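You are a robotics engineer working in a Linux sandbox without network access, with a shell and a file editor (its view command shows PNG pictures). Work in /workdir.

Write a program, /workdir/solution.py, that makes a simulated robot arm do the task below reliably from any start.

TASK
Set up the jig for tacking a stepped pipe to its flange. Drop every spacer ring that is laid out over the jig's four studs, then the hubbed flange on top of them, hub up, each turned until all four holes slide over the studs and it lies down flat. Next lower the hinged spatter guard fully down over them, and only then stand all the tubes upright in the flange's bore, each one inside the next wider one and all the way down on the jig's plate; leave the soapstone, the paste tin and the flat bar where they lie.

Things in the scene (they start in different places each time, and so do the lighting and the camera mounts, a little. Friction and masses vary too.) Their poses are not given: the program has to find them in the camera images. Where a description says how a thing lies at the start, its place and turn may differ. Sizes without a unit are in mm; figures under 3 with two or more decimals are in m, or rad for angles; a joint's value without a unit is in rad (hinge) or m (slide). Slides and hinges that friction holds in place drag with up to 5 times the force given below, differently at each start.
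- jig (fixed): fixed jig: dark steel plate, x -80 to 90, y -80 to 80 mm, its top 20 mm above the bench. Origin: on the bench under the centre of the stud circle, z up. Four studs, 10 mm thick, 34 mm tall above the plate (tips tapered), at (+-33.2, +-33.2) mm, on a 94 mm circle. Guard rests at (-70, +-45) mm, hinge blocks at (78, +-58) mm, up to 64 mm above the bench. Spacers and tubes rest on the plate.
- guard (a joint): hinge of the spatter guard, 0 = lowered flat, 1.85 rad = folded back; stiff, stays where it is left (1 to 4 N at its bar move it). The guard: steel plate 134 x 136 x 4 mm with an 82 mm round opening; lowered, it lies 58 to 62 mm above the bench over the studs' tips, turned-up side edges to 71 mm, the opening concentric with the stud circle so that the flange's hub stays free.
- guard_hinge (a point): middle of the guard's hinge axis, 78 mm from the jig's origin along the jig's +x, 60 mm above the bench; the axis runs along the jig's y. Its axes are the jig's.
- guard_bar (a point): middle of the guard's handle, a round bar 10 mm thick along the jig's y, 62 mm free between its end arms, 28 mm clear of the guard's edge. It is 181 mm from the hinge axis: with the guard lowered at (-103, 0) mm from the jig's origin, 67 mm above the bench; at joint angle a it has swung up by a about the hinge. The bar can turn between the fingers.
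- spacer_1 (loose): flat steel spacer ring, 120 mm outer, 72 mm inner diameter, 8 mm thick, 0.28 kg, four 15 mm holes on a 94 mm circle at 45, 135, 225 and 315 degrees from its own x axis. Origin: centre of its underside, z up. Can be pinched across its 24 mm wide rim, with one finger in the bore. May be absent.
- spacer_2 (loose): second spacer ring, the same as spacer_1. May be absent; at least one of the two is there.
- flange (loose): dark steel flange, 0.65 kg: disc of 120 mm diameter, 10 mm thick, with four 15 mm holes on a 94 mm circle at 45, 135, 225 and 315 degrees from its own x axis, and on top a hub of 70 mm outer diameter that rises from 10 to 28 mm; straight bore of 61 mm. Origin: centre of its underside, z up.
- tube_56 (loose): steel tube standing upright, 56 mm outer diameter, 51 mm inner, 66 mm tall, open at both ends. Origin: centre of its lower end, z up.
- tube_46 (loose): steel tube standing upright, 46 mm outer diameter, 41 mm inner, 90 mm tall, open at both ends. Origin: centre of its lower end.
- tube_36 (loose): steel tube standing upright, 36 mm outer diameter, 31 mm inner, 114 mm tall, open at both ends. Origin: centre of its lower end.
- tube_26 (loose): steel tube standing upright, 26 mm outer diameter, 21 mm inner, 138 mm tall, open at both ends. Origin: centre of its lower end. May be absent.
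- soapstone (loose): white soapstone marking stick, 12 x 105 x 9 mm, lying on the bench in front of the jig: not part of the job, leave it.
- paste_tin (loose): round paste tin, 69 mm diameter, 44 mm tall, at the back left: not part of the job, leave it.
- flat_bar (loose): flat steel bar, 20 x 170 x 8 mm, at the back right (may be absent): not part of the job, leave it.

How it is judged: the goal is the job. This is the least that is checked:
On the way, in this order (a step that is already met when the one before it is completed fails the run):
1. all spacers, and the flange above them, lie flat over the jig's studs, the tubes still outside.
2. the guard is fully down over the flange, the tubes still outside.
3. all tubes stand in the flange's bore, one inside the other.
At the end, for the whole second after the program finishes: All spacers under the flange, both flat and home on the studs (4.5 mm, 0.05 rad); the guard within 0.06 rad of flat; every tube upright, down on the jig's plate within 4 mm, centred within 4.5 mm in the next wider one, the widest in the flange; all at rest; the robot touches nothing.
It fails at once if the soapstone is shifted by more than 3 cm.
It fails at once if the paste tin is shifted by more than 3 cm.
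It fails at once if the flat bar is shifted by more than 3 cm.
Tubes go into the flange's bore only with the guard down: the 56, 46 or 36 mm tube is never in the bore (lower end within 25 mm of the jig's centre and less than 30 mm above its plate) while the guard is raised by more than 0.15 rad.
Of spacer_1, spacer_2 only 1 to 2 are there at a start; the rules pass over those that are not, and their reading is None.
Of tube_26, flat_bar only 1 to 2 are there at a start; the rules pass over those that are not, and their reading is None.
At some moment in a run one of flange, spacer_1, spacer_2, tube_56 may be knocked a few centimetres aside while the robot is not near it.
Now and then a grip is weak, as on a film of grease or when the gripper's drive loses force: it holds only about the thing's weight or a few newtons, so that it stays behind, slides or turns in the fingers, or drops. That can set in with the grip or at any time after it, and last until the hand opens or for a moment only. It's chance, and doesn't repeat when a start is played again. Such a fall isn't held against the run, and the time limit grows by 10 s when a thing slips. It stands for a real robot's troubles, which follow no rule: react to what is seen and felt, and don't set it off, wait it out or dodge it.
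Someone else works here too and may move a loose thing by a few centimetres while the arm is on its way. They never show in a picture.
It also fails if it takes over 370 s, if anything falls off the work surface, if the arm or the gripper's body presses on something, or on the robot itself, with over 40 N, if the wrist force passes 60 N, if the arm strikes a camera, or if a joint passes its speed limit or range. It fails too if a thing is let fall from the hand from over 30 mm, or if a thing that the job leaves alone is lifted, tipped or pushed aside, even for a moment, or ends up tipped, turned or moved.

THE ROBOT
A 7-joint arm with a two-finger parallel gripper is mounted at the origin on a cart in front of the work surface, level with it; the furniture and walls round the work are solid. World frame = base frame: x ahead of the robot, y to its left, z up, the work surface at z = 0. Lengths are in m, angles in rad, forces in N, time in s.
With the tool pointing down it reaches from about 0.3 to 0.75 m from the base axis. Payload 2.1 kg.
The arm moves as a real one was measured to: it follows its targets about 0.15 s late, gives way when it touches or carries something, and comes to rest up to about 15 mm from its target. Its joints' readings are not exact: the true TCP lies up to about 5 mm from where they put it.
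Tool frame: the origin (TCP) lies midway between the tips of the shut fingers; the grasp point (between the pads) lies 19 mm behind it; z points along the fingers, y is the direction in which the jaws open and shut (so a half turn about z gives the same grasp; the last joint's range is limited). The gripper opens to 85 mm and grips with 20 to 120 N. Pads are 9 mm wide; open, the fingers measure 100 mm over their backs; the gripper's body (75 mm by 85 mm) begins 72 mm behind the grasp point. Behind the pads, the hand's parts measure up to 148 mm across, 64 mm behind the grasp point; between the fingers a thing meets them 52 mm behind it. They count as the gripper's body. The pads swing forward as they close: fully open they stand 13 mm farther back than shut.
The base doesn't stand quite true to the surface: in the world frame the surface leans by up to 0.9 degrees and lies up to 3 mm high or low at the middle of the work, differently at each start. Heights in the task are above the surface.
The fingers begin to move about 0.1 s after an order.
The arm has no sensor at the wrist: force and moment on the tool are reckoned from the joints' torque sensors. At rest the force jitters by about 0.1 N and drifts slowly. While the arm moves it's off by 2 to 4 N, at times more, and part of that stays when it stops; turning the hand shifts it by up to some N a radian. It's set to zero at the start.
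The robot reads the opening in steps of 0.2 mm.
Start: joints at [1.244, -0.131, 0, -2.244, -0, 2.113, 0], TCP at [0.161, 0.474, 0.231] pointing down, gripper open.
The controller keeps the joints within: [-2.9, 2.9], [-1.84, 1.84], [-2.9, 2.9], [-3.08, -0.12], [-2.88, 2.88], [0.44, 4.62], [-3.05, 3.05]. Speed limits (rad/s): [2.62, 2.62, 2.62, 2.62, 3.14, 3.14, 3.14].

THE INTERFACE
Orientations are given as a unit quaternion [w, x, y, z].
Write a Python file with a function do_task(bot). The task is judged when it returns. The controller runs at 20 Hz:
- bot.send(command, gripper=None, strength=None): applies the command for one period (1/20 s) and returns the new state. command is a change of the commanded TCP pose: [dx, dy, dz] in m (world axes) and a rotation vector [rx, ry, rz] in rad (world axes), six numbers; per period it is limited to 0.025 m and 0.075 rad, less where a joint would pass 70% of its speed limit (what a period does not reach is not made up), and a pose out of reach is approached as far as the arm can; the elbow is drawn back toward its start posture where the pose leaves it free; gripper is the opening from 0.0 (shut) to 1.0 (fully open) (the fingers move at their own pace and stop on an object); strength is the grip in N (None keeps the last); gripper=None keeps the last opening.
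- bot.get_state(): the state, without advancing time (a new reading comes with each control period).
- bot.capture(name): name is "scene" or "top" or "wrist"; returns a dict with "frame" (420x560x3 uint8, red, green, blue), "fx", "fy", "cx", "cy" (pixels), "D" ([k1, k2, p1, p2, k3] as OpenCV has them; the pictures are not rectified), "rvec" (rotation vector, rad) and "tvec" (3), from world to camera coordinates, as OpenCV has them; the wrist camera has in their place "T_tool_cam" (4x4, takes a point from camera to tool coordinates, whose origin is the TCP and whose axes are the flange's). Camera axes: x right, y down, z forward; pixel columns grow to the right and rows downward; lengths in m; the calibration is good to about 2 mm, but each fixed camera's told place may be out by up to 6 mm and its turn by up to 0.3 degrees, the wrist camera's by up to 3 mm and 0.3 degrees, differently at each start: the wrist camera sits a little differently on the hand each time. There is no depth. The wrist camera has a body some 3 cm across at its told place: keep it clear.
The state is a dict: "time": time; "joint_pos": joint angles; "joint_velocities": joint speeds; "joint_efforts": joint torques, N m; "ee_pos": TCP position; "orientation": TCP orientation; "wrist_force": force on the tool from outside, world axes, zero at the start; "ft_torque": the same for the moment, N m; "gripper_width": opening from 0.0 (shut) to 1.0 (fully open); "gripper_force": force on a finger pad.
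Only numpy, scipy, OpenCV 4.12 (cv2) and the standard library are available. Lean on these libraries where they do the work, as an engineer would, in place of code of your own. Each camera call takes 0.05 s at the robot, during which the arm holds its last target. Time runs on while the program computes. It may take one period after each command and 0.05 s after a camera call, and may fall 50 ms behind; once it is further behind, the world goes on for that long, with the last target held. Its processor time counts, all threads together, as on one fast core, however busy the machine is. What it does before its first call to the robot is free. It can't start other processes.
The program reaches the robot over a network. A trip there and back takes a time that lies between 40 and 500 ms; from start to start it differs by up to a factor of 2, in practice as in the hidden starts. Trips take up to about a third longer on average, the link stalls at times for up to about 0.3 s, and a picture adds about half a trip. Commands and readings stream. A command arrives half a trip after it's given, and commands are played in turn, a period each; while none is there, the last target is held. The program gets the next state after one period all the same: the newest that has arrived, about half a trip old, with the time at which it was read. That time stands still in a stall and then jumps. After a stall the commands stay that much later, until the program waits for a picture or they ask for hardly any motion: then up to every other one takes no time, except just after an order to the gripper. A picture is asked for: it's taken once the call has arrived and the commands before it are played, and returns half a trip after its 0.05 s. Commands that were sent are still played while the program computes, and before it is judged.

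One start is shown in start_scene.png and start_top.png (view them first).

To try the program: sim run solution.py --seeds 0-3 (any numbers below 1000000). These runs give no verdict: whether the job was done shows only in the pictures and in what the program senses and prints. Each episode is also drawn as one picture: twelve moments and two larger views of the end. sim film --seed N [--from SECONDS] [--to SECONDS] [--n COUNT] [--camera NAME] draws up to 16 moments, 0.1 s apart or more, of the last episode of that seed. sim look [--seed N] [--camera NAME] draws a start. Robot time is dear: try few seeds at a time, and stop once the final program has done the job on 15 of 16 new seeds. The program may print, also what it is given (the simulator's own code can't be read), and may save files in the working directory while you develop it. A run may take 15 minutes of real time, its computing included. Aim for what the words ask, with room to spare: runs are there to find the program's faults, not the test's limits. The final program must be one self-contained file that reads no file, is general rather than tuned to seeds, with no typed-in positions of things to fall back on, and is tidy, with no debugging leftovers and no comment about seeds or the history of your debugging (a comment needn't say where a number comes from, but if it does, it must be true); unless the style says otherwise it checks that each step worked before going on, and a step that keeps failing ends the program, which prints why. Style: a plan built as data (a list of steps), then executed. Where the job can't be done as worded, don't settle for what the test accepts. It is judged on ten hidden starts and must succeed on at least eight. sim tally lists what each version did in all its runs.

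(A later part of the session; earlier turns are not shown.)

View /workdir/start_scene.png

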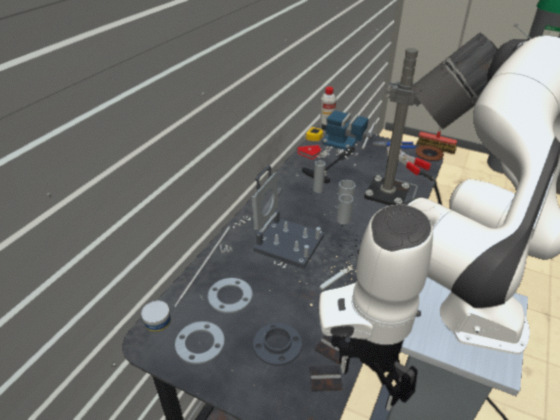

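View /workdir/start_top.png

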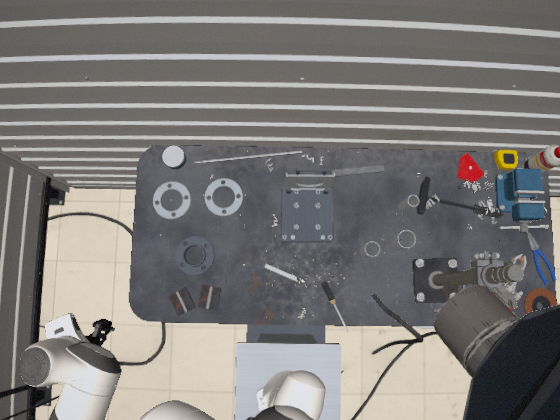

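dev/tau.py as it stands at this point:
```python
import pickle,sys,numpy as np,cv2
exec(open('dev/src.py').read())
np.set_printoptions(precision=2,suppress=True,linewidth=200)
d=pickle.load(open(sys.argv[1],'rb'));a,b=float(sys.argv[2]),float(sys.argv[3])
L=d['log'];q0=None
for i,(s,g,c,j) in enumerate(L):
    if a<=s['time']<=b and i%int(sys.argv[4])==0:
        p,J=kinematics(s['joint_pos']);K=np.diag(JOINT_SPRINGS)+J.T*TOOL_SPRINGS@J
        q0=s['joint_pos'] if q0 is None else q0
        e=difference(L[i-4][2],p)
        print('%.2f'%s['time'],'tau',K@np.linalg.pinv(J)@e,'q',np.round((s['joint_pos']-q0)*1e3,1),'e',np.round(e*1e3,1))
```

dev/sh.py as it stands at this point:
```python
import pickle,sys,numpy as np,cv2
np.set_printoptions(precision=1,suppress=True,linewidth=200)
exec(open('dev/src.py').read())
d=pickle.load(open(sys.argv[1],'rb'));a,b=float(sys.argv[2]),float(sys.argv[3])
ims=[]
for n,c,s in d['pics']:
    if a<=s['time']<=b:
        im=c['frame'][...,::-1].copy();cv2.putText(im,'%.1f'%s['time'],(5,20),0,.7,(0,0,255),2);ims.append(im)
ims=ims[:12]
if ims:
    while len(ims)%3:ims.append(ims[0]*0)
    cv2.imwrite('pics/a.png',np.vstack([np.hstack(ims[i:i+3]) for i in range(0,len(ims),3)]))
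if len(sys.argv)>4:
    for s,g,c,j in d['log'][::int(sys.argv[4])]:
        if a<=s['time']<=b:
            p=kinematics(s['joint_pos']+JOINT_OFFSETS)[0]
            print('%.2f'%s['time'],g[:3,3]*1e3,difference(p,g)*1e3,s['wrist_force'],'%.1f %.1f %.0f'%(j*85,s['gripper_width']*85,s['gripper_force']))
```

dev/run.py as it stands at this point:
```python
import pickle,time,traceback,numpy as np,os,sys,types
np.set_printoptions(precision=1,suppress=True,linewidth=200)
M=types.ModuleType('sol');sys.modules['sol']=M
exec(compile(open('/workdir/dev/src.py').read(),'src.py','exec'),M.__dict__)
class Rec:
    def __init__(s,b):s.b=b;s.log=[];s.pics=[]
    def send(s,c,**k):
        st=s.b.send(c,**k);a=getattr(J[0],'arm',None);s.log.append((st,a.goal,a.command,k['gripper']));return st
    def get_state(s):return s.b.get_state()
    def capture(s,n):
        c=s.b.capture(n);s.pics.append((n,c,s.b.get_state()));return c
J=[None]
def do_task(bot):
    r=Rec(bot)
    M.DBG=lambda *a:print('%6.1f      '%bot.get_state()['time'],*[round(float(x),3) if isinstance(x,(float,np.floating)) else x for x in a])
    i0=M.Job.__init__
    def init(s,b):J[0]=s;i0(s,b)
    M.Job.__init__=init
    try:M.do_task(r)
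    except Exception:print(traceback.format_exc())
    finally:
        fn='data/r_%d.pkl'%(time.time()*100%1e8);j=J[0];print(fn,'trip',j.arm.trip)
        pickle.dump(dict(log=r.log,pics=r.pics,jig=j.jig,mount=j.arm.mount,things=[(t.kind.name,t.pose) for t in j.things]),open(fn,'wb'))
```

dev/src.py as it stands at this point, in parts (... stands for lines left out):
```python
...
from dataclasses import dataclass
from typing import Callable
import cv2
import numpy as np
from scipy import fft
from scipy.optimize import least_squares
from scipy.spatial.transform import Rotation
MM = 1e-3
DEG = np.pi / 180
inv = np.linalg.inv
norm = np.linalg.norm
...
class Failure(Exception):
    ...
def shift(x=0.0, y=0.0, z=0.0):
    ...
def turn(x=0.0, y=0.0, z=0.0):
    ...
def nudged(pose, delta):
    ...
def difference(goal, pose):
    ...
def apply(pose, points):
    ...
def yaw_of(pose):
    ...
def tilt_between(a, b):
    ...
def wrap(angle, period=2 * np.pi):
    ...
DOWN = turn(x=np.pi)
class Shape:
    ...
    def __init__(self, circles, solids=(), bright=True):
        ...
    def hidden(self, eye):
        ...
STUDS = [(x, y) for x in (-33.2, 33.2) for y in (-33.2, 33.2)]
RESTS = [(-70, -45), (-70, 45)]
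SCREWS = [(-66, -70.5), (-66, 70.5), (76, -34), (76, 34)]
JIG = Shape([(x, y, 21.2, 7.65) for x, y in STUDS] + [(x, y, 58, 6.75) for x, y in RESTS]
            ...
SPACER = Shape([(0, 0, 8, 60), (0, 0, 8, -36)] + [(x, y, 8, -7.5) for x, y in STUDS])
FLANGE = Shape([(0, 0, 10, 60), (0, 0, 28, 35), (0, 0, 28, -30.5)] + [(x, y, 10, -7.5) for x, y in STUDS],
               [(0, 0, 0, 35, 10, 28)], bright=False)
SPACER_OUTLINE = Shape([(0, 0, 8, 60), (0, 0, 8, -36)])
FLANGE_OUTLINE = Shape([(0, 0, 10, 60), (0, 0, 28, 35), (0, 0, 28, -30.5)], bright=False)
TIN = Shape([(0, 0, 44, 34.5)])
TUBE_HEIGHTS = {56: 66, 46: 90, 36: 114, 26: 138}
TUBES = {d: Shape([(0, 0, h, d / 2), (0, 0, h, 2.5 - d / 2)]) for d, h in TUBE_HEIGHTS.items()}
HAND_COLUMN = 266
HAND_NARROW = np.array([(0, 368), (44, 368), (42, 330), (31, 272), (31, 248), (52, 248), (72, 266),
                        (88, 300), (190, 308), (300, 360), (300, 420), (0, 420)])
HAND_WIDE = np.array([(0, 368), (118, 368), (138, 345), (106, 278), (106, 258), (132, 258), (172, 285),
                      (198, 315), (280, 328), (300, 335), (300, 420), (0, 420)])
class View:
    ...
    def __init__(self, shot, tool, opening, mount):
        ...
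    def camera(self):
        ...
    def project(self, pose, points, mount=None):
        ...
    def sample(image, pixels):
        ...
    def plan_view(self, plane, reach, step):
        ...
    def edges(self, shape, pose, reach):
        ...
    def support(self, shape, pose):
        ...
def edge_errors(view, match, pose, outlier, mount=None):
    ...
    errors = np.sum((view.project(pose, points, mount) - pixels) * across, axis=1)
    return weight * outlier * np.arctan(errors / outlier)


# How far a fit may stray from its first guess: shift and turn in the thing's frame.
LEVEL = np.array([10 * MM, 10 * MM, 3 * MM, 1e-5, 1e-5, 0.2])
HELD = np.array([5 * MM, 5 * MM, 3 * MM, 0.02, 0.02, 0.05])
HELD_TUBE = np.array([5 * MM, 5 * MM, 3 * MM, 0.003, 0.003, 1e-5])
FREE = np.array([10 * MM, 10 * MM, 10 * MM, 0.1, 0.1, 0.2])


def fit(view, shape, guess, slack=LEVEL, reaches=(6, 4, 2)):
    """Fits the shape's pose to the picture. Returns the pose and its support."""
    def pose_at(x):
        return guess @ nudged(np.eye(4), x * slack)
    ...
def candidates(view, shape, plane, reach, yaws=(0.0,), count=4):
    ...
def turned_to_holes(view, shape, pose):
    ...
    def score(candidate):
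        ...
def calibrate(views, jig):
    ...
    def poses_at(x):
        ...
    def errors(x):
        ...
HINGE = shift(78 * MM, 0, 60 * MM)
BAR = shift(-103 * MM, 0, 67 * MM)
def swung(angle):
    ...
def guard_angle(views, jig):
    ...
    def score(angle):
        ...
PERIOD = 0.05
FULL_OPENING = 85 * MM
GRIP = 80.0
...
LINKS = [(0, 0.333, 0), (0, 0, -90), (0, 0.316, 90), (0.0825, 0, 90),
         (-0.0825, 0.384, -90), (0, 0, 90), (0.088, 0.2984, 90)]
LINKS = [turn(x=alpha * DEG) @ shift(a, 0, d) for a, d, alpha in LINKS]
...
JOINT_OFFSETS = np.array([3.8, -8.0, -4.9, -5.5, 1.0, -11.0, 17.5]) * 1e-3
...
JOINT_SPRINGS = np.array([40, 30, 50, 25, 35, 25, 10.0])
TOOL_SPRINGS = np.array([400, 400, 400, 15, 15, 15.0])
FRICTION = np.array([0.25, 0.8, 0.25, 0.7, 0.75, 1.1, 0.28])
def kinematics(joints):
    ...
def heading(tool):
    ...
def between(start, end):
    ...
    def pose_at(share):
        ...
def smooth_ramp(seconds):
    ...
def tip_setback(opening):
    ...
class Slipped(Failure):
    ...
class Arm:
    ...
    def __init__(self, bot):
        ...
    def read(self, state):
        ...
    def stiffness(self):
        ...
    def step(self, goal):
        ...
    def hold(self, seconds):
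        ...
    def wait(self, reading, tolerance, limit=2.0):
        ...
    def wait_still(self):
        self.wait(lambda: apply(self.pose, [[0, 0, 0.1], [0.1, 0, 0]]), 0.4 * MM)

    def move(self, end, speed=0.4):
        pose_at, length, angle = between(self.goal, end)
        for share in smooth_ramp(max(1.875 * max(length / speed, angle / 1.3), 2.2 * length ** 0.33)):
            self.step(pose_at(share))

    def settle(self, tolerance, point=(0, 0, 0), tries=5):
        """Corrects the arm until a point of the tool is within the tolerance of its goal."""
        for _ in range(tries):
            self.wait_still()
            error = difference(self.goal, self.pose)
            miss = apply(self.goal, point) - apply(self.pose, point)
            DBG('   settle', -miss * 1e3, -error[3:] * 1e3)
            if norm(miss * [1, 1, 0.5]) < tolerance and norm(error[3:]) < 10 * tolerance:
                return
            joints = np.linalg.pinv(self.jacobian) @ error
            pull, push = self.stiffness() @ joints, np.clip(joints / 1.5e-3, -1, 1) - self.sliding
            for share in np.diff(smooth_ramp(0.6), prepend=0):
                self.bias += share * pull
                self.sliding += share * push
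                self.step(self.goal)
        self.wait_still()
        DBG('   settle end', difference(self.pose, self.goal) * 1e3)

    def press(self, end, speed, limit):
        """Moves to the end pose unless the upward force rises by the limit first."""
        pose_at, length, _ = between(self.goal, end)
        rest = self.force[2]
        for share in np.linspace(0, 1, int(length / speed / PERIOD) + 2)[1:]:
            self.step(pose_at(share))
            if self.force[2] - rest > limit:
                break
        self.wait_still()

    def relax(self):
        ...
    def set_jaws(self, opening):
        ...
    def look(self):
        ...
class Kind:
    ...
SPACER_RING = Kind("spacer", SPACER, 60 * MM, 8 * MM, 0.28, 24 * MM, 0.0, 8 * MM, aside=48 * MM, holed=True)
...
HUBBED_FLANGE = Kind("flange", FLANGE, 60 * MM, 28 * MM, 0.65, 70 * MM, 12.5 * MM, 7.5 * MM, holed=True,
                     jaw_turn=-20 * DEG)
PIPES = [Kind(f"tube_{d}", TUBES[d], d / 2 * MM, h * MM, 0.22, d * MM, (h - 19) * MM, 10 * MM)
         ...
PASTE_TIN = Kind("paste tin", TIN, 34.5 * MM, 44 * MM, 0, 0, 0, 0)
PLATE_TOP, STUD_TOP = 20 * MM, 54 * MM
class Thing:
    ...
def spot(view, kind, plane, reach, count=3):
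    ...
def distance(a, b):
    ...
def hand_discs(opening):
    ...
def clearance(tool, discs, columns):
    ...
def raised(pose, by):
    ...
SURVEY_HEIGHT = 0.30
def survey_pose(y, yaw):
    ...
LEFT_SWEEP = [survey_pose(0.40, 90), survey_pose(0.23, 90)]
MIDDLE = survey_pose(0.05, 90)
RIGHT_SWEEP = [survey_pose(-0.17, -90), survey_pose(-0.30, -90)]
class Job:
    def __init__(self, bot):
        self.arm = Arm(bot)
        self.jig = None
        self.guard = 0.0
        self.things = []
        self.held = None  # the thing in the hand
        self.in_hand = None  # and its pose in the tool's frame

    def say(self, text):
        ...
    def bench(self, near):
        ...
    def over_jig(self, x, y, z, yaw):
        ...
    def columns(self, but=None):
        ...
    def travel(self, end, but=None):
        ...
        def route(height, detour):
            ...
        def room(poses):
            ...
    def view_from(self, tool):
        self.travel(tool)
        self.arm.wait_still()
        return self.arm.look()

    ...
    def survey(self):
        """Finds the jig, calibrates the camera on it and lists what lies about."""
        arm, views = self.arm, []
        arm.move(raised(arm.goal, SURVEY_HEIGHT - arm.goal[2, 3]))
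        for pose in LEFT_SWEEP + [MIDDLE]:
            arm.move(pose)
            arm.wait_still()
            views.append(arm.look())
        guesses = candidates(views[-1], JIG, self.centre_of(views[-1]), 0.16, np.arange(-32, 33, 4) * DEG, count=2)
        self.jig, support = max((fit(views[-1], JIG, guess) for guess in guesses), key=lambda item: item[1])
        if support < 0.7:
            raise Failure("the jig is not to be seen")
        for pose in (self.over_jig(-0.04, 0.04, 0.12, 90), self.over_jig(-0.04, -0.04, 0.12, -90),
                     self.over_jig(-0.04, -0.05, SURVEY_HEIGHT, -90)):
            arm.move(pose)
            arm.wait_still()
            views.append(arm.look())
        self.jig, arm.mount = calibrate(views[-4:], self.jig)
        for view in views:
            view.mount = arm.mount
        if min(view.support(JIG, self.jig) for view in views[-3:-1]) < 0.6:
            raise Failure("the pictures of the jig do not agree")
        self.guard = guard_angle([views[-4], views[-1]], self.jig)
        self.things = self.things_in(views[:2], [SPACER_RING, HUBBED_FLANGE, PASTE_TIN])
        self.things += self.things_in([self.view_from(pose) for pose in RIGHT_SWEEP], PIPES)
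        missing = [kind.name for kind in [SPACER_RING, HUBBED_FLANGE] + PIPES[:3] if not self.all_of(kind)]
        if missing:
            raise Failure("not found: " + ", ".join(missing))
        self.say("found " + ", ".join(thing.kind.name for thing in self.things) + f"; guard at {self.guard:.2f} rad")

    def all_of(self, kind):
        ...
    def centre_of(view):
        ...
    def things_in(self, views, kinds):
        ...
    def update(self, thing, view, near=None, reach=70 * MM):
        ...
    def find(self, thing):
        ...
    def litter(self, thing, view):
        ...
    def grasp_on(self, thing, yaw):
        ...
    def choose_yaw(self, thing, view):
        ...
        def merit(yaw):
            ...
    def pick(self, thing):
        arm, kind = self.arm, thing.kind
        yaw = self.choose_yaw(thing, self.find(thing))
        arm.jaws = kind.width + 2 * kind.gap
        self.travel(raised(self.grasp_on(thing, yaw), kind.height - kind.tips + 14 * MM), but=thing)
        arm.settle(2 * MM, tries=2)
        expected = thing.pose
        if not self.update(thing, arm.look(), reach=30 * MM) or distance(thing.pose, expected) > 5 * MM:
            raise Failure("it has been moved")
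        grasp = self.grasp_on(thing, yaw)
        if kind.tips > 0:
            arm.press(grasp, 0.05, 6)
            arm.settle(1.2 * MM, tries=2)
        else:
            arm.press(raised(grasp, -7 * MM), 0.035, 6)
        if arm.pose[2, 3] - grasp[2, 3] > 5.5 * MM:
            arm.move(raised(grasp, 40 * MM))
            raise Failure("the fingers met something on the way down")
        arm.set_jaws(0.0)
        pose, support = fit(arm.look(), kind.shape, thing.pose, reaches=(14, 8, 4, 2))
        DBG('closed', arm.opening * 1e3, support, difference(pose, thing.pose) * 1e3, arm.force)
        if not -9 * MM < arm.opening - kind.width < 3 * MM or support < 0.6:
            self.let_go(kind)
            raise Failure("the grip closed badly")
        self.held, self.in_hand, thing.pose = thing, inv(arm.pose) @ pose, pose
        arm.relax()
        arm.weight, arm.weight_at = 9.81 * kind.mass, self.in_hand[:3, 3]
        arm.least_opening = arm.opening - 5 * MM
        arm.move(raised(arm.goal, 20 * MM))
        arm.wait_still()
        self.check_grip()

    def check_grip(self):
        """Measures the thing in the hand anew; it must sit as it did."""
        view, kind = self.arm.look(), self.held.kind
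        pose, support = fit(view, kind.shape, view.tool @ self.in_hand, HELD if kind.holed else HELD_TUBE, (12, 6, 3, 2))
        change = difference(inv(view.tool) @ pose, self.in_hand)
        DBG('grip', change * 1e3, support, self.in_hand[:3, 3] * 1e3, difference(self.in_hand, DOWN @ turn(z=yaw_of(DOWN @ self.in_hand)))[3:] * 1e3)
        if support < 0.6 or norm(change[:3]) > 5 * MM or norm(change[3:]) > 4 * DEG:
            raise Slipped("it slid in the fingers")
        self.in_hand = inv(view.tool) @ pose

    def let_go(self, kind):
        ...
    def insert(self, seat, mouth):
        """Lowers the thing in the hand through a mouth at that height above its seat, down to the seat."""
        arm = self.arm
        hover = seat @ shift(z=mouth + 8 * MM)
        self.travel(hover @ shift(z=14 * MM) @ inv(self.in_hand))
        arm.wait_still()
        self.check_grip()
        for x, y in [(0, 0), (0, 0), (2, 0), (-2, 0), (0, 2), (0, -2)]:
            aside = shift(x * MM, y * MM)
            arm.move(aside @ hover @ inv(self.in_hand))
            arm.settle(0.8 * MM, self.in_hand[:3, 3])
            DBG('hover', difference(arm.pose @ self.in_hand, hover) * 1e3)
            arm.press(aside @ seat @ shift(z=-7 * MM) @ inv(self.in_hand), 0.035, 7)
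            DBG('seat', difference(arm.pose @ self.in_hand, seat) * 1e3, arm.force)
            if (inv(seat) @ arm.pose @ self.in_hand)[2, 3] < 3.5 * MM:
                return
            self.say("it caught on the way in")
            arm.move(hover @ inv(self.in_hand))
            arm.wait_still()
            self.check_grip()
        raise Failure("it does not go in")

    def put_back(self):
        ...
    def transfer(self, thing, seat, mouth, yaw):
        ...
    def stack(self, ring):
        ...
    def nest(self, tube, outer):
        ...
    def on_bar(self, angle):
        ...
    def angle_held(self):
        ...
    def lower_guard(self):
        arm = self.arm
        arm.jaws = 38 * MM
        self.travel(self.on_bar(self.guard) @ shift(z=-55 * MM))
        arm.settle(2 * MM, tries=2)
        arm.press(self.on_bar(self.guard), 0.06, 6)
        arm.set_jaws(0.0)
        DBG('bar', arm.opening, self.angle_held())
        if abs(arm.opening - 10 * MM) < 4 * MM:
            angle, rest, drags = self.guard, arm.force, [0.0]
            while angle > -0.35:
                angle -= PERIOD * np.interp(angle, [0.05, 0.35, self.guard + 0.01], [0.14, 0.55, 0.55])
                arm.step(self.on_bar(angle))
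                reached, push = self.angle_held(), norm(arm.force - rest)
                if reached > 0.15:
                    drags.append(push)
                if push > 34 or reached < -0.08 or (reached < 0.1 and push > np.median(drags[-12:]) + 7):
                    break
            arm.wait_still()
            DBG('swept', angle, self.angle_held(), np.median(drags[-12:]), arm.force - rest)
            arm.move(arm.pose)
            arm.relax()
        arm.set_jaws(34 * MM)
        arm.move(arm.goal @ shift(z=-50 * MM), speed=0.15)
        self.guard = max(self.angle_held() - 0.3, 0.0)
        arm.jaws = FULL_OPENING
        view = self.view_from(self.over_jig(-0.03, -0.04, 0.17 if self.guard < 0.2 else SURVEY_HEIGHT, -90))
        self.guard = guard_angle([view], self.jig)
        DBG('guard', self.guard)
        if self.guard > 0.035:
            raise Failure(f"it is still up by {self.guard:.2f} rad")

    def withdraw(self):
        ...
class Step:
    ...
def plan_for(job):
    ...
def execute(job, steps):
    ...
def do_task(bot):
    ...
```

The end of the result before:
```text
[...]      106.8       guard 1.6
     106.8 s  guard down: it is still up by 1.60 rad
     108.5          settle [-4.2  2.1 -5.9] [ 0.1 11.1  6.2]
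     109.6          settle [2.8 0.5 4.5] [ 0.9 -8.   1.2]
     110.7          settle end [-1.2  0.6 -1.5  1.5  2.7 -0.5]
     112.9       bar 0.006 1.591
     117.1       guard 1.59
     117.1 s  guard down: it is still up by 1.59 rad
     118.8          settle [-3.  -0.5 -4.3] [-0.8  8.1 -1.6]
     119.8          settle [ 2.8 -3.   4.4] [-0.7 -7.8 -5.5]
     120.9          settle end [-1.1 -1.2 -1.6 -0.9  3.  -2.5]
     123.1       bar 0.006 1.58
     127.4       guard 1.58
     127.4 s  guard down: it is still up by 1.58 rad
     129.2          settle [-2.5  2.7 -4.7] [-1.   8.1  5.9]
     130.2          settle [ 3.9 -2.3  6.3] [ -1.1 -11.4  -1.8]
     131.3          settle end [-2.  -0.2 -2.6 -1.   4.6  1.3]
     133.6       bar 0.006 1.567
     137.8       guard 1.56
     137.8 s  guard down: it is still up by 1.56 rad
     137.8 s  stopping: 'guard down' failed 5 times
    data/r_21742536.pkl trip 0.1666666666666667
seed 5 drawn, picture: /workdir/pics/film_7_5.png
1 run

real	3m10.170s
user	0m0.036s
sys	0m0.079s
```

```bash
cd /workdir; python3 dev/tau.py data/r_21742536.pkl 45.5 50.7 2; python3 dev/sh.py data/r_21742536.pkl 39 97
```

View /workdir/pics/a.png

```text
45.51 tau [ 0.06 -1.91  0.57  2.38  0.71  2.07 -0.38] q [0. 0. 0. 0. 0. 0. 0.] e [  7.1   1.1   2.9  10.6 -28.1   8.1]
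45.59 tau [ 0.07 -1.86  0.56  2.27  0.66  1.99 -0.37] q [-3.6  0.   3.4  0.1 -0.   1.  -0. ] e [  6.7   1.    2.8  10.  -27.2   8.2]
45.69 tau [ 0.06 -1.85  0.51  2.24  0.6   1.97 -0.36] q [-7.6  0.   7.4  0.1 -0.1  1.3 -0. ] e [  6.6   0.9   2.9   9.2 -27.    8.2]
45.81 tau [ 0.02 -1.86  0.44  2.24  0.54  1.97 -0.35] q [-12.    0.   11.9   0.1  -0.    1.4  -0.1] e [  6.6   0.7   2.9   8.4 -27.    8.1]
45.91 tau [ 0.02 -1.88  0.41  2.27  0.48  1.96 -0.34] q [-15.8  -0.   15.6   0.    0.    1.5  -0.1] e [  6.7   0.6   3.    7.6 -26.8   8.3]
46.02 tau [ 0.03 -2.01  0.27  2.71  0.26  1.82 -0.28] q [-19.6  -0.   19.5   0.    0.    1.6   0. ] e [  7.5   0.4   3.8   4.5 -23.    7.7]
46.12 tau [ 0.08 -2.27  0.02  3.71 -0.18  1.44 -0.11] q [-22.5  -0.   22.5   0.3  -0.    1.6  -0. ] e [  9.5   0.1   5.6  -1.7 -13.2   5.7]
46.18 tau [ 0.09 -2.33 -0.34  4.61 -0.71  0.8   0.09] q [-23.5  -0.   24.    2.4  -0.    1.6  -0. ] e [11.1 -0.4  7.2 -9.3  0.8  2.9]
46.32 tau [-0.19 -0.93 -0.91  3.17 -1.15 -0.55  0.28] q [-23.6   0.4  26.4  14.4  -0.2   0.1  -0. ] e [  7.   -2.    4.9 -15.6  20.4  -1.5]
46.38 tau [-0.37 -0.3  -1.16  2.37 -1.24 -0.91  0.36] q [-23.6   1.8  27.5  24.4  -1.9  -8.1   0.6] e [  5.1  -2.7   3.3 -17.4  24.5  -4.5]
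46.51 tau [-0.55  0.29 -1.21  1.01 -1.01 -0.84  0.33] q [-23.7   6.4  28.8  41.5  -8.  -26.    6. ] e [  2.1  -3.1   1.  -14.8  19.   -6. ]
46.62 tau [-0.54  0.05 -1.15  0.82 -0.9  -0.66  0.3 ] q [-24.9  11.   30.3  48.4 -11.4 -32.9   9.3] e [  1.5  -3.    1.5 -13.1  14.4  -5.9]
46.71 tau [-0.48 -0.27 -1.09  0.99 -0.87 -0.57  0.3 ] q [-26.8  13.2  32.   49.4 -12.9 -33.6  10.4] e [  1.6  -2.8   2.4 -12.7  12.5  -5.8]
46.82 tau [-0.44 -0.49 -1.04  1.16 -0.85 -0.49  0.3 ] q [-29.4  14.3  34.4  49.5 -14.4 -33.6  11.5] e [  1.9  -2.6   3.  -12.3  11.3  -5.8]
46.92 tau [-0.44 -0.45 -1.03  1.11 -0.83 -0.52  0.29] q [-31.9  14.3  37.   49.7 -15.8 -33.6  12.8] e [  1.7  -2.6   2.9 -12.   11.5  -5.6]
47.02 tau [-0.47 -0.42 -1.05  1.07 -0.83 -0.53  0.29] q [-34.3  14.3  39.5  50.  -16.7 -33.7  13.6] e [  1.7  -2.7   2.8 -11.9  11.6  -5.7]
47.12 tau [-0.47 -0.44 -1.04  1.07 -0.81 -0.51  0.29] q [-36.7  14.4  41.8  50.  -17.6 -33.7  14.2] e [  1.6  -2.6   2.8 -11.7  11.2  -5.6]
47.23 tau [-0.62 -0.45 -1.1   0.67 -0.67 -0.33  0.24] q [-39.   14.4  44.1  50.  -18.1 -33.7  14.6] e [ 0.8 -3.1  2.4 -9.3  6.5 -5.8]
47.30 tau [-0.98 -0.48 -1.22 -0.28 -0.31  0.14  0.13] q [-41.1  14.3  45.8  50.  -18.2 -33.7  14.5] e [-1.4 -4.   1.5 -3.4 -5.3 -5.9]
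47.42 tau [-1.07 -0.76 -0.99 -1.14  0.15  0.87 -0.05] q [-46.8  14.3  48.6  48.6 -18.2 -33.7  14.6] e [ -3.2  -3.8   0.9   3.9 -21.7  -3.4]
47.52 tau [-0.78 -1.86 -0.44 -0.55  0.52  1.94 -0.23] q [-54.   14.4  50.9  41.4 -18.1 -32.8  14.6] e [ -1.6  -2.3   2.7   9.6 -39.9   1. ]
47.62 tau [-0.23 -2.88  0.26  0.53  0.67  2.29 -0.35] q [-61.5  14.3  53.7  29.9 -18.1 -20.9  14.6] e [  0.5  -0.1   5.6  11.8 -44.3   5.9]
47.72 tau [ 0.26 -3.6   0.78  1.57  0.67  2.14 -0.39] q [-68.2  14.3  57.   18.1 -18.2  -4.3  14.2] e [  2.2   1.7   8.5  11.6 -39.9   9.3]
47.79 tau [ 0.33 -3.77  0.86  1.86  0.65  2.   -0.39] q [-71.3  14.   59.5  13.5 -18.2   3.   14.1] e [  2.6   2.    9.3  11.3 -37.    9.8]
47.92 tau [ 0.16 -3.49  0.62  1.64  0.55  1.79 -0.36] q [-73.4  12.1  62.8  11.8 -18.2   6.1  14.2] e [  2.    1.2   8.8   9.9 -33.8   8.8]
48.02 tau [ 0.04 -3.17  0.45  1.36  0.49  1.68 -0.34] q [-74.8  10.2  65.   11.7 -18.2   6.1  14.1] e [  1.5   0.7   7.9   8.9 -32.    8.1]
48.10 tau [ 0.04 -3.08  0.43  1.32  0.45  1.66 -0.34] q [-76.    9.4  66.2  11.4 -18.1   6.1  14.2] e [  1.5   0.6   7.6   8.4 -31.6   8.2]
48.20 tau [ 0.06 -3.1   0.44  1.38  0.43  1.69 -0.34] q [-77.6   9.   67.6  10.8 -18.1   6.1  14.2] e [  1.7   0.6   7.7   8.  -31.8   8.4]
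48.29 tau [ 0.06 -3.17  0.43  1.47  0.41  1.73 -0.33] q [-79.1   9.1  69.   10.5 -18.2   6.1  14.2] e [  1.9   0.6   7.8   7.8 -32.3   8.5]
48.42 tau [ 0.06 -3.16  0.41  1.48  0.38  1.71 -0.33] q [-81.1   9.   71.1  10.5 -18.2   6.1  14.2] e [  1.9   0.5   7.8   7.2 -32.    8.5]
48.52 tau [ 0.25 -3.16  0.48  1.8   0.19  1.5  -0.28] q [-82.6   9.   72.6  10.4 -18.1   6.1  14.2] e [  2.6   1.    8.2   4.6 -27.2   8.9]
48.62 tau [ 0.7  -3.13  0.66  2.53 -0.21  0.96 -0.16] q [-83.7   9.   74.   10.5 -18.2   6.1  14.2] e [  4.    2.2   9.2  -1.2 -15.1   9.4]
48.71 tau [ 1.12 -3.03  0.73  3.41 -0.72  0.26  0.01] q [-83.7   8.8  75.5  10.6 -18.2   6.1  14.2] e [ 5.7  3.1 10.2 -8.6  0.4  9.1]
48.82 tau [ 0.99 -2.34  0.27  3.21 -1.18 -0.67  0.19] q [-83.6   8.8  79.8  14.9 -18.1   6.1  14.2] e [  4.8   2.1   9.6 -15.1  16.6   5.9]
48.88 tau [ 0.68 -1.61 -0.18  2.49 -1.36 -1.2   0.29] q [-83.7   8.8  83.2  20.9 -18.7   2.7  14.3] e [  3.    0.8   8.  -17.9  24.    2.5]
49.00 tau [-0.07 -0.68 -0.85  1.17 -1.19 -1.07  0.33] q [-83.6   8.8  88.   34.8 -24.  -15.9  18.2] e [  0.8  -1.7   4.6 -16.6  19.4  -3. ]
49.10 tau [-0.28 -0.34 -0.97  0.66 -1.04 -0.84  0.32] q [-83.7   8.8  89.6  42.2 -28.1 -27.8  21.8] e [  0.2  -2.3   2.9 -14.9  14.7  -4.5]
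49.18 tau [-0.28 -0.38 -0.95  0.7  -1.   -0.69  0.32] q [-83.7   8.8  89.7  43.5 -29.4 -31.4  22.7] e [  0.4  -2.3   2.8 -14.5  12.4  -4.9]
49.30 tau [-0.27 -0.5  -0.94  0.85 -0.99 -0.56  0.33] q [-83.6   8.8  89.7  43.6 -30.3 -33.1  23.3] e [  0.9  -2.2   3.  -14.4  10.5  -5.1]
49.40 tau [-0.24 -0.52 -0.89  0.86 -0.97 -0.54  0.32] q [-83.7   8.8  89.6  43.6 -31.1 -33.4  24. ] e [  0.9  -2.    3.  -14.1  10.3  -5. ]
49.52 tau [-0.24 -0.51 -0.87  0.86 -0.93 -0.55  0.31] q [-83.7   8.7  89.7  43.6 -32.1 -33.4  24.8] e [  0.9  -2.    3.  -13.6  10.3  -4.9]
49.60 tau [-0.24 -0.52 -0.86  0.85 -0.9  -0.53  0.31] q [-83.7   8.8  89.7  43.6 -32.6 -33.3  25.2] e [  0.9  -2.    3.  -13.3  10.1  -5. ]
49.71 tau [-0.47 -0.36 -0.99  0.51 -0.75 -0.33  0.27] q [-83.6   8.7  89.7  43.6 -32.9 -33.3  25.5] e [  0.5  -2.6   2.  -10.9   6.   -5.4]
49.81 tau [-1.   -0.02 -1.29 -0.27 -0.4   0.21  0.16] q [-83.6   8.8  89.8  43.5 -32.9 -33.3  25.5] e [-0.5 -4.2 -0.3 -5.3 -4.5 -6.5]
49.92 tau [-1.55  0.27 -1.54 -1.08  0.06  0.97  0.02] q [-84.5   9.   89.7  42.7 -33.  -33.3  25.5] e [ -1.2  -5.6  -2.8   1.9 -18.6  -7. ]
50.02 tau [-1.54 -0.16 -1.27 -0.73  0.42  1.97 -0.14] q [-88.2   9.   89.8  37.6 -32.9 -33.3  25.5] e [  0.6  -5.1  -3.2   7.5 -34.   -4.2]
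50.12 tau [-0.78 -1.17 -0.33  0.63  0.61  2.57 -0.28] q [-94.9   9.1  89.8  26.6 -33.  -24.8  25.5] e [  3.9  -2.1  -0.7   9.9 -40.8   2.1]
50.23 tau [ 0.09 -1.95  0.62  1.78  0.66  2.39 -0.37] q [-100.8    9.    89.7   13.8  -32.9   -6.9   25.2] e [  5.8   1.1   2.4  10.2 -35.9   8. ]
50.33 tau [ 0.34 -2.18  0.91  2.14  0.67  2.19 -0.39] q [-103.1    9.    90.2    8.1  -33.     2.6   25. ] e [  6.1   2.    3.6  10.3 -32.1   9.7]
50.42 tau [ 0.19 -2.1   0.71  1.99  0.61  2.04 -0.36] q [-103.3    9.    91.5    7.5  -32.9    5.4   25.1] e [  5.6   1.4   3.6   9.5 -30.1   8.8]
50.52 tau [ 0.03 -2.02  0.52  1.84  0.56  1.94 -0.34] q [-103.3    9.    92.6    7.5  -32.9    6.7   25. ] e [  5.1   0.8   3.5   8.8 -28.9   7.7]
50.62 tau [-0.02 -2.02  0.45  1.83  0.54  1.92 -0.33] q [-103.5    9.    93.2    7.4  -32.9    6.9   25. ] e [  5.1   0.5   3.5   8.5 -28.8   7.4]
```

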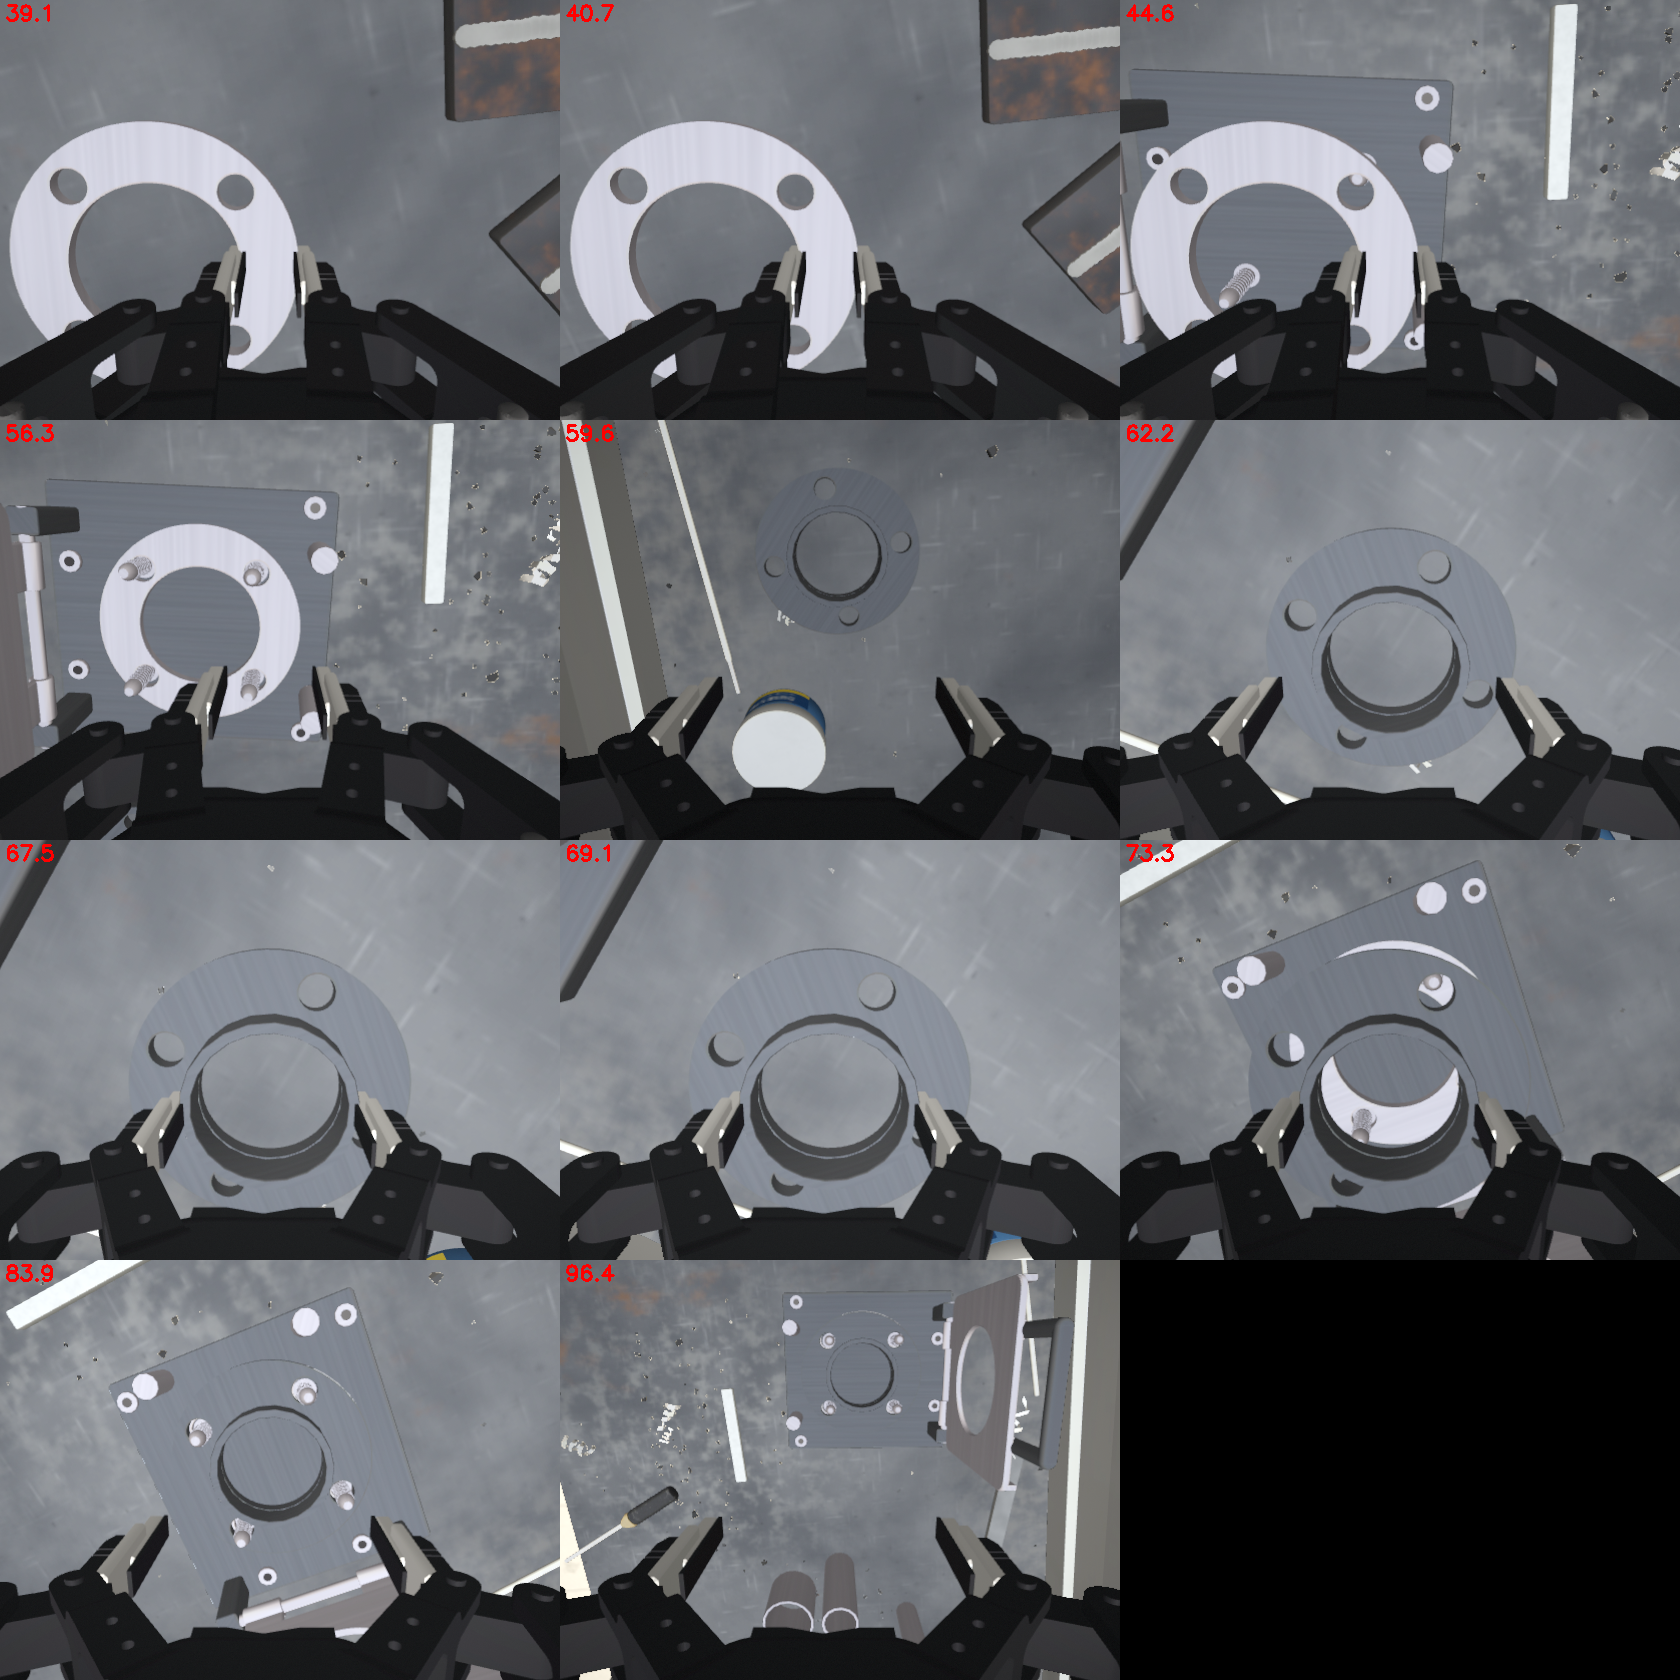

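```bash
cd /workdir; cat > dev/ed.py <<'E'
s=open('/workdir/dev/src.py').read()
def R(a,b):
    global s
    assert s.count(a)==1,(a,s.count(a));s=s.replace(a,b)
def B(a,b,new):
    global s
    i=s.index(a);j=s.index(b,i);s=s[:i]+new+s[j:]
def W():open('/workdir/dev/src.py','w').write(s)
E
python3 - <<'E'
exec(open('dev/ed.py').read())
B("    def settle(","    def press(",'''    def creep(self, end, speed, tolerance, point=(0, 0, 0)):
        """Moves slowly to the end pose, learning the arm's bias until a point of the tool is on target.

        Joints that keep sliding one way follow corrections at once; at rest they would stick.
        Returns False if the hand met something.
        """
        pose_at, length, _ = between(self.goal, end)
        lag = self.trip + 0.17
        periods, behind = int(length / speed / PERIOD) + 1, int(lag / PERIOD + 0.5)
        rest, bias = self.force[2], self.bias
        for i in range(1, periods + behind + int(3.0 / PERIOD)):
            self.step(pose_at(min(i / periods, 1)))
            if self.force[2] - rest > 7:
                self.bias = bias
                return False
            due = pose_at(np.clip((i - behind) / periods, 0, 1))
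            miss = (apply(due, point) - apply(self.pose, point)) * [1, 1, 0.7]
            twist = 0.5 * difference(due, self.pose)[3:]
            if i % 6 == 0: DBG('   creep', i - periods, -miss * 1e3, -twist * 2e3)
            if i >= periods + behind and norm(miss) < tolerance and norm(twist) < 0.01:
                break
            miss += np.clip(miss, -0.6 * MM, 0.6 * MM)
            error = np.r_[miss - np.cross(twist, self.pose[:3, :3] @ point), twist]
            self.bias = self.bias + 0.42 / lag * PERIOD * self.stiffness() @ np.linalg.pinv(self.jacobian) @ error
        DBG('   creep end', i - periods, (apply(self.pose, point) - apply(end, point)) * 1e3, -twist * 2e3)
        return True

''')
R('''        arm.settle(2 * MM, tries=2)
        expected''','''        arm.wait_still()
        expected''')
B("        if kind.tips > 0:","        arm.set_jaws(0.0)\n        pose",'''        free = arm.creep(raised(grasp, 0 if kind.tips else 5 * MM), 0.022, 1.3 * MM)
        if free and not kind.tips:
            arm.press(raised(grasp, -8 * MM), 0.02, 4)
        if arm.pose[2, 3] - grasp[2, 3] > 5.5 * MM:
            arm.move(raised(grasp, 40 * MM))
            raise Failure("the fingers met something on the way down")
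''')
R("pose, support = fit(arm.look(), kind.shape, thing.pose, reaches=(14, 8, 4, 2))","view = arm.look()\n        pose, support = fit(view, kind.shape, thing.pose, reaches=(14, 8, 4, 2))")
R('''inv(arm.pose) @ pose, pose
''','''inv(view.tool) @ pose, pose
        self.fit_bias = inv(pose) @ fit(view, kind.shape, pose, HELD, (3, 2))[0]
''')
R("        self.in_hand = None  # and its pose in the tool's frame\n","        self.in_hand = None  # and its pose in the tool's frame\n        self.fit_bias = None  # by how much a free fit was off while it still lay level\n")
R("view.tool @ self.in_hand, HELD if kind.holed else HELD_TUBE, (12, 6, 3, 2))\n","view.tool @ self.in_hand, HELD, (12, 6, 3, 2))\n        pose = pose @ inv(self.fit_bias)\n")
R("HELD_TUBE = np.array([5 * MM, 5 * MM, 3 * MM, 0.003, 0.003, 1e-5])\n","")
R("        self.in_hand = inv(view.tool) @ pose\n","        if kind.holed or norm(change[3:5]) > 1.5 * DEG:\n            self.in_hand = inv(view.tool) @ pose\n")
B("        hover = seat @ shift(z=mouth + 8","            if (inv(seat)",'''        hover = seat @ shift(z=mouth + 26 * MM)
        self.travel(hover @ inv(self.in_hand))
        arm.wait_still()
        self.check_grip()
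        for x, y in [(0, 0), (0, 0), (2, 0), (-2, 0), (0, 2), (0, -2)]:
            aim = seat @ shift(x * MM, y * MM)
            if arm.creep(aim @ shift(z=mouth + 4 * MM) @ inv(self.in_hand), 0.012, 0.9 * MM, self.in_hand[:3, 3]):
                arm.press(aim @ shift(z=-14 * MM) @ inv(self.in_hand), 0.03, 6)
            DBG('seat', difference(arm.pose @ self.in_hand, seat) * 1e3, arm.force)
''')
R('''        arm.settle(2 * MM, tries=2)
        arm.press(self.on_bar(self.guard), 0.06, 6)
''','''        arm.creep(self.on_bar(self.guard), 0.04, 2.5 * MM)
''')
R("if abs(arm.opening - 10 * MM) < 4 * MM:","if 2 * MM < arm.opening < 14 * MM:")
W()
E
time sim run dev/run.py --seeds 5
```

```text
seed 5: ran (124.21 s, 2.08 s of it while the program computed)
  peaks (forces smoothed over 0.04 s; joint_speed as a share of its limit): {'wrist_N': 28.44, 'joint_speed': 0.39}; upsets: ['tube_56 knocked at 56.1 s']
  printed:
      25.6 s  found spacer, flange, paste tin, tube_56, tube_46, tube_36, tube_26; guard at 1.62 rad
      25.6 s  survey: done
      33.9          creep -10 [-1.4 -1.1 -2.6] [-2.8 -2.5  5.8]
      34.3          creep -4 [-1.3 -1.6  0.8] [-4.4 -2.8  5.5]
      34.6          creep 2 [-1.1 -1.6  2.3] [-5.5 -2.4  5.2]
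      34.9          creep 8 [ 0.6 -0.4  1.4] [-6.6 -1.4  4.9]
      34.9          creep end 9 [ 0.8 -0.3  0.7] [-6.7 -1.3  5. ]
      37.1       closed 19.026 1.0 [-0.4  0.7 -0.   0.   0.1 -7.1] [-5.  -4.1 15.9]
      39.0       grip [-0.   0.   0.3  4.7  1.1  0. ] 1.0 [-1.5 47.9  2.3] [5.1 6.8 0. ]
      42.9       grip [ 0.1 -0.   0.   1.3  0.8 -0.3] 0.971 [-1.5 48.   2.6] [9.8 7.9 0. ]
      43.2          creep -31 [ 5.5 -1.5  1.7] [  3.    3.3 -11.3]
      43.5          creep -25 [-1.8 -0.  -2. ] [ 4.   5.5 -9. ]
      43.8          creep -19 [-2.8  1.2 -1.1] [ 5.6  0.8 -7.3]
      44.1          creep -13 [-2.7  1.4  0.2] [ 6.9 -1.4 -7.4]
      44.4          creep -7 [-2.1  0.8  0.4] [ 7.3 -2.2 -7.7]
      44.7          creep -1 [-1.6  0.4  0.1] [ 7.6 -2.9 -7.4]
      45.0          creep 5 [-1.2  0.2 -0.1] [ 7.9 -3.1 -7.2]
      45.3          creep 11 [-0.8  0.3 -0.4] [ 8.7 -3.8 -7.1]
      45.4          creep end 13 [-0.6  0.4 -0.3] [ 9.1 -4.2 -7.1]
      47.5       seat [ 0.5 -0.1  0.2  8.  -3.6 -7.3] [-6.3 -1.7 12.7]
      49.9       placed [ 0.7  0.2 -0.2  0.   0.1 -8.1] 0.878
      49.9 s  spacer onto the studs: done
      56.5          creep -23 [ 4.5  0.2 -1.8] [-2.  -2.3  5.3]
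      56.8          creep -17 [ 3.1  0.6 -0.1] [-2.3 -0.   5. ]
      57.1          creep -11 [ 2.   1.3 -0.3] [-2.6  2.1  3.8]
      57.4          creep -5 [ 1.7  0.9 -0.1] [-0.7  3.3  1.6]
      57.7          creep 1 [ 1.4  0.5 -0.1] [ 1.6  4.1 -0.1]
      58.0          creep 7 [0.6 0.2 0.3] [ 3.4  4.1 -1.4]
      58.0          creep end 7 [0.6 0.2 0.4] [ 3.4  4.1 -1.4]
      58.9       closed 65.712 1.048 [ 0.9  0.5 -0.1 -0.  -0.   1.5] [-0.1 -1.6  5.3]
      60.5       grip [-0.  -0.   0.   0.5  0.3  0.1] 1.085 [-1.2  0.2  5.7] [-6.1 -4.   0. ]
      64.9       grip [-0.1  0.  -0.2  0.9 -1.7  0.3] 1.021 [-1.2  0.2  5.7] [-5.6 -3.6  0. ]
      65.2          creep -31 [-2.1 -0.8  3. ] [ 5.2 -8.5  0.6]
      65.5          creep -25 [-3.7  0.4  3.3] [ 7.9 -6.   1.3]
      65.8          creep -19 [-3.2  1.3  1.6] [ 9.5 -5.5  2.3]
      66.1          creep -13 [-2.7  1.3  1.1] [10.4 -5.8  1.8]
      66.4          creep -7 [-2.2  0.8  0.4] [10.1 -6.1  2.7]
      66.7          creep -1 [-1.3  0.   0.1] [ 8.2 -5.8  5.7]
      67.0          creep 5 [-0.3 -0.4 -0.2] [ 6.5 -4.6  8.6]
      67.1          creep end 7 [-0.  -0.5 -0.3] [ 6.1 -4.2  9.7]
      69.1       seat [ 1.4 -0.7 -0.2  2.8 -2.9 11.7] [-2.5 -2.2  9.8]
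      71.6       placed [ 1.  -1.3 -0.4 -0.  -0.2 14.6] 0.841
      71.6 s  flange onto the studs: done
      75.5          creep -22 [ 5.2 -0.9 -3.8] [-17.9  10.7   9. ]
      75.8          creep -16 [ 1.5 -0.7 -0.9] [-15.4   9.6   0.9]
      76.0          creep -10 [-0.3 -0.2 -0.3] [-13.3   7.8  -3.7]
      76.4          creep -4 [-1.3  0.2 -0.3] [-12.5   5.5  -4.9]
      76.6          creep 2 [-1.9 -0.3  1.1] [-12.5   3.9  -5.4]
      76.9          creep end 7 [-1.2 -1.   0.1] [-12.5   2.5  -6.3]
      77.7       bar 0.006 1.629
      82.7       swept -0.135 -0.04 9.218 [-9.6 -4.6 24.2]
      87.6       guard 0.05
      87.6 s  guard down: it is still up by 0.05 rad
      89.0          creep -22 [ 2.8  1.7 -2.9] [-3.1  4.  -3.2]
      89.3          creep -16 [-1.2  1.3 -0.5] [-3.2 -0.7 -3.5]
      89.6          creep -10 [-2.6  1.1 -0.2] [-3.4 -2.  -3.7]
      89.9          creep -4 [-2.   0.4  0.1] [-3.5 -2.4 -4.9]
      90.2          creep 2 [-1.  -0.2  0.3] [-1.8 -1.9 -9.8]
      90.4          creep end 7 [-0.4 -0.3  0.6] [ -1.   -1.6 -11.8]
      91.1       bar 0.005 0.035
      92.3       swept -0.062 0.033 0.0 [-6.7 -0.7 17.4]
      96.4       guard 0.05
      96.4 s  guard down: it is still up by 0.05 rad
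      97.8          creep -22 [ 2.2  0.2 -2.2] [1.5 2.5 1.8]
      98.0          creep -16 [-0.8 -0.1  1.7] [ 1.3 -1.5  1.6]
      98.4          creep -10 [-2.7 -0.5  0.6] [ 0.9 -2.   1. ]
      98.7          creep -4 [-2.6 -0.7  4.4] [ 0.8 -3.1  0.7]
      99.0          creep 2 [-2.1 -1.   2.7] [ 0.7 -2.1  0.1]
      99.3          creep 8 [-1.1 -1.1  0.3] [ 0.7 -2.  -0.8]
      99.3          creep end 8 [-1.1 -1.1  0.5] [ 0.7 -2.  -0.8]
     100.1       bar 0.005 0.015
     101.2       swept -0.048 0.013 0.0 [-6.9 -0.7 16. ]
     105.4       guard 0.05
     105.4 s  guard down: it is still up by 0.05 rad
     106.8          creep -22 [ 3.   2.5 -5.3] [-0.9  1.5  0.8]
     107.1          creep -16 [-1.   2.1 -3.3] [-1.2 -0.9  0.4]
     107.3          creep -10 [-2.   1.7 -1.5] [-1.3 -1.7 -0. ]
     107.7          creep -4 [-1.5  0.2 -1. ] [-1.4 -1.8 -3.3]
     108.0          creep 2 [-0.6 -0.7 -0.5] [-0.7 -1.5 -6.7]
     108.2          creep end 7 [-0.2 -0.8  1.1] [-0.4 -1.1 -7.8]
     108.9       bar 0.005 0.042
     110.0       swept -0.041 0.04 0.0 [-6.6 -1.2 14.9]
     114.0       guard 0.05
     114.0 s  guard down: it is still up by 0.05 rad
     115.3          creep -22 [ 1.8  0.3 -1.3] [1.1 2.2 2.6]
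     115.7          creep -16 [-1.5 -0.   0.7] [ 0.8 -1.6  2.3]
     116.0          creep -10 [-2.2 -0.3  0.5] [ 0.5 -1.9  1.9]
     116.3          creep -4 [-1.4 -0.5 -0. ] [ 0.3 -1.9  1.4]
     116.5          creep 2 [-0.6 -0.7  0.6] [ 0.7 -1.5  0.4]
     116.8          creep end 7 [ 0.1 -0.9  0.1] [ 0.6 -1.1 -0.4]
     117.5       bar 0.005 0.038
     118.7       swept -0.048 0.036 0.0 [-6.5 -0.8 15.8]
     122.7       guard 0.05
     122.7 s  guard down: it is still up by 0.05 rad
     122.7 s  stopping: 'guard down' failed 5 times
    data/r_21769961.pkl trip 0.1666666666666667
seed 5 drawn, picture: /workdir/pics/film_8_5.png
1 run

real	2m49.132s
user	0m0.030s
sys	0m0.022s
```

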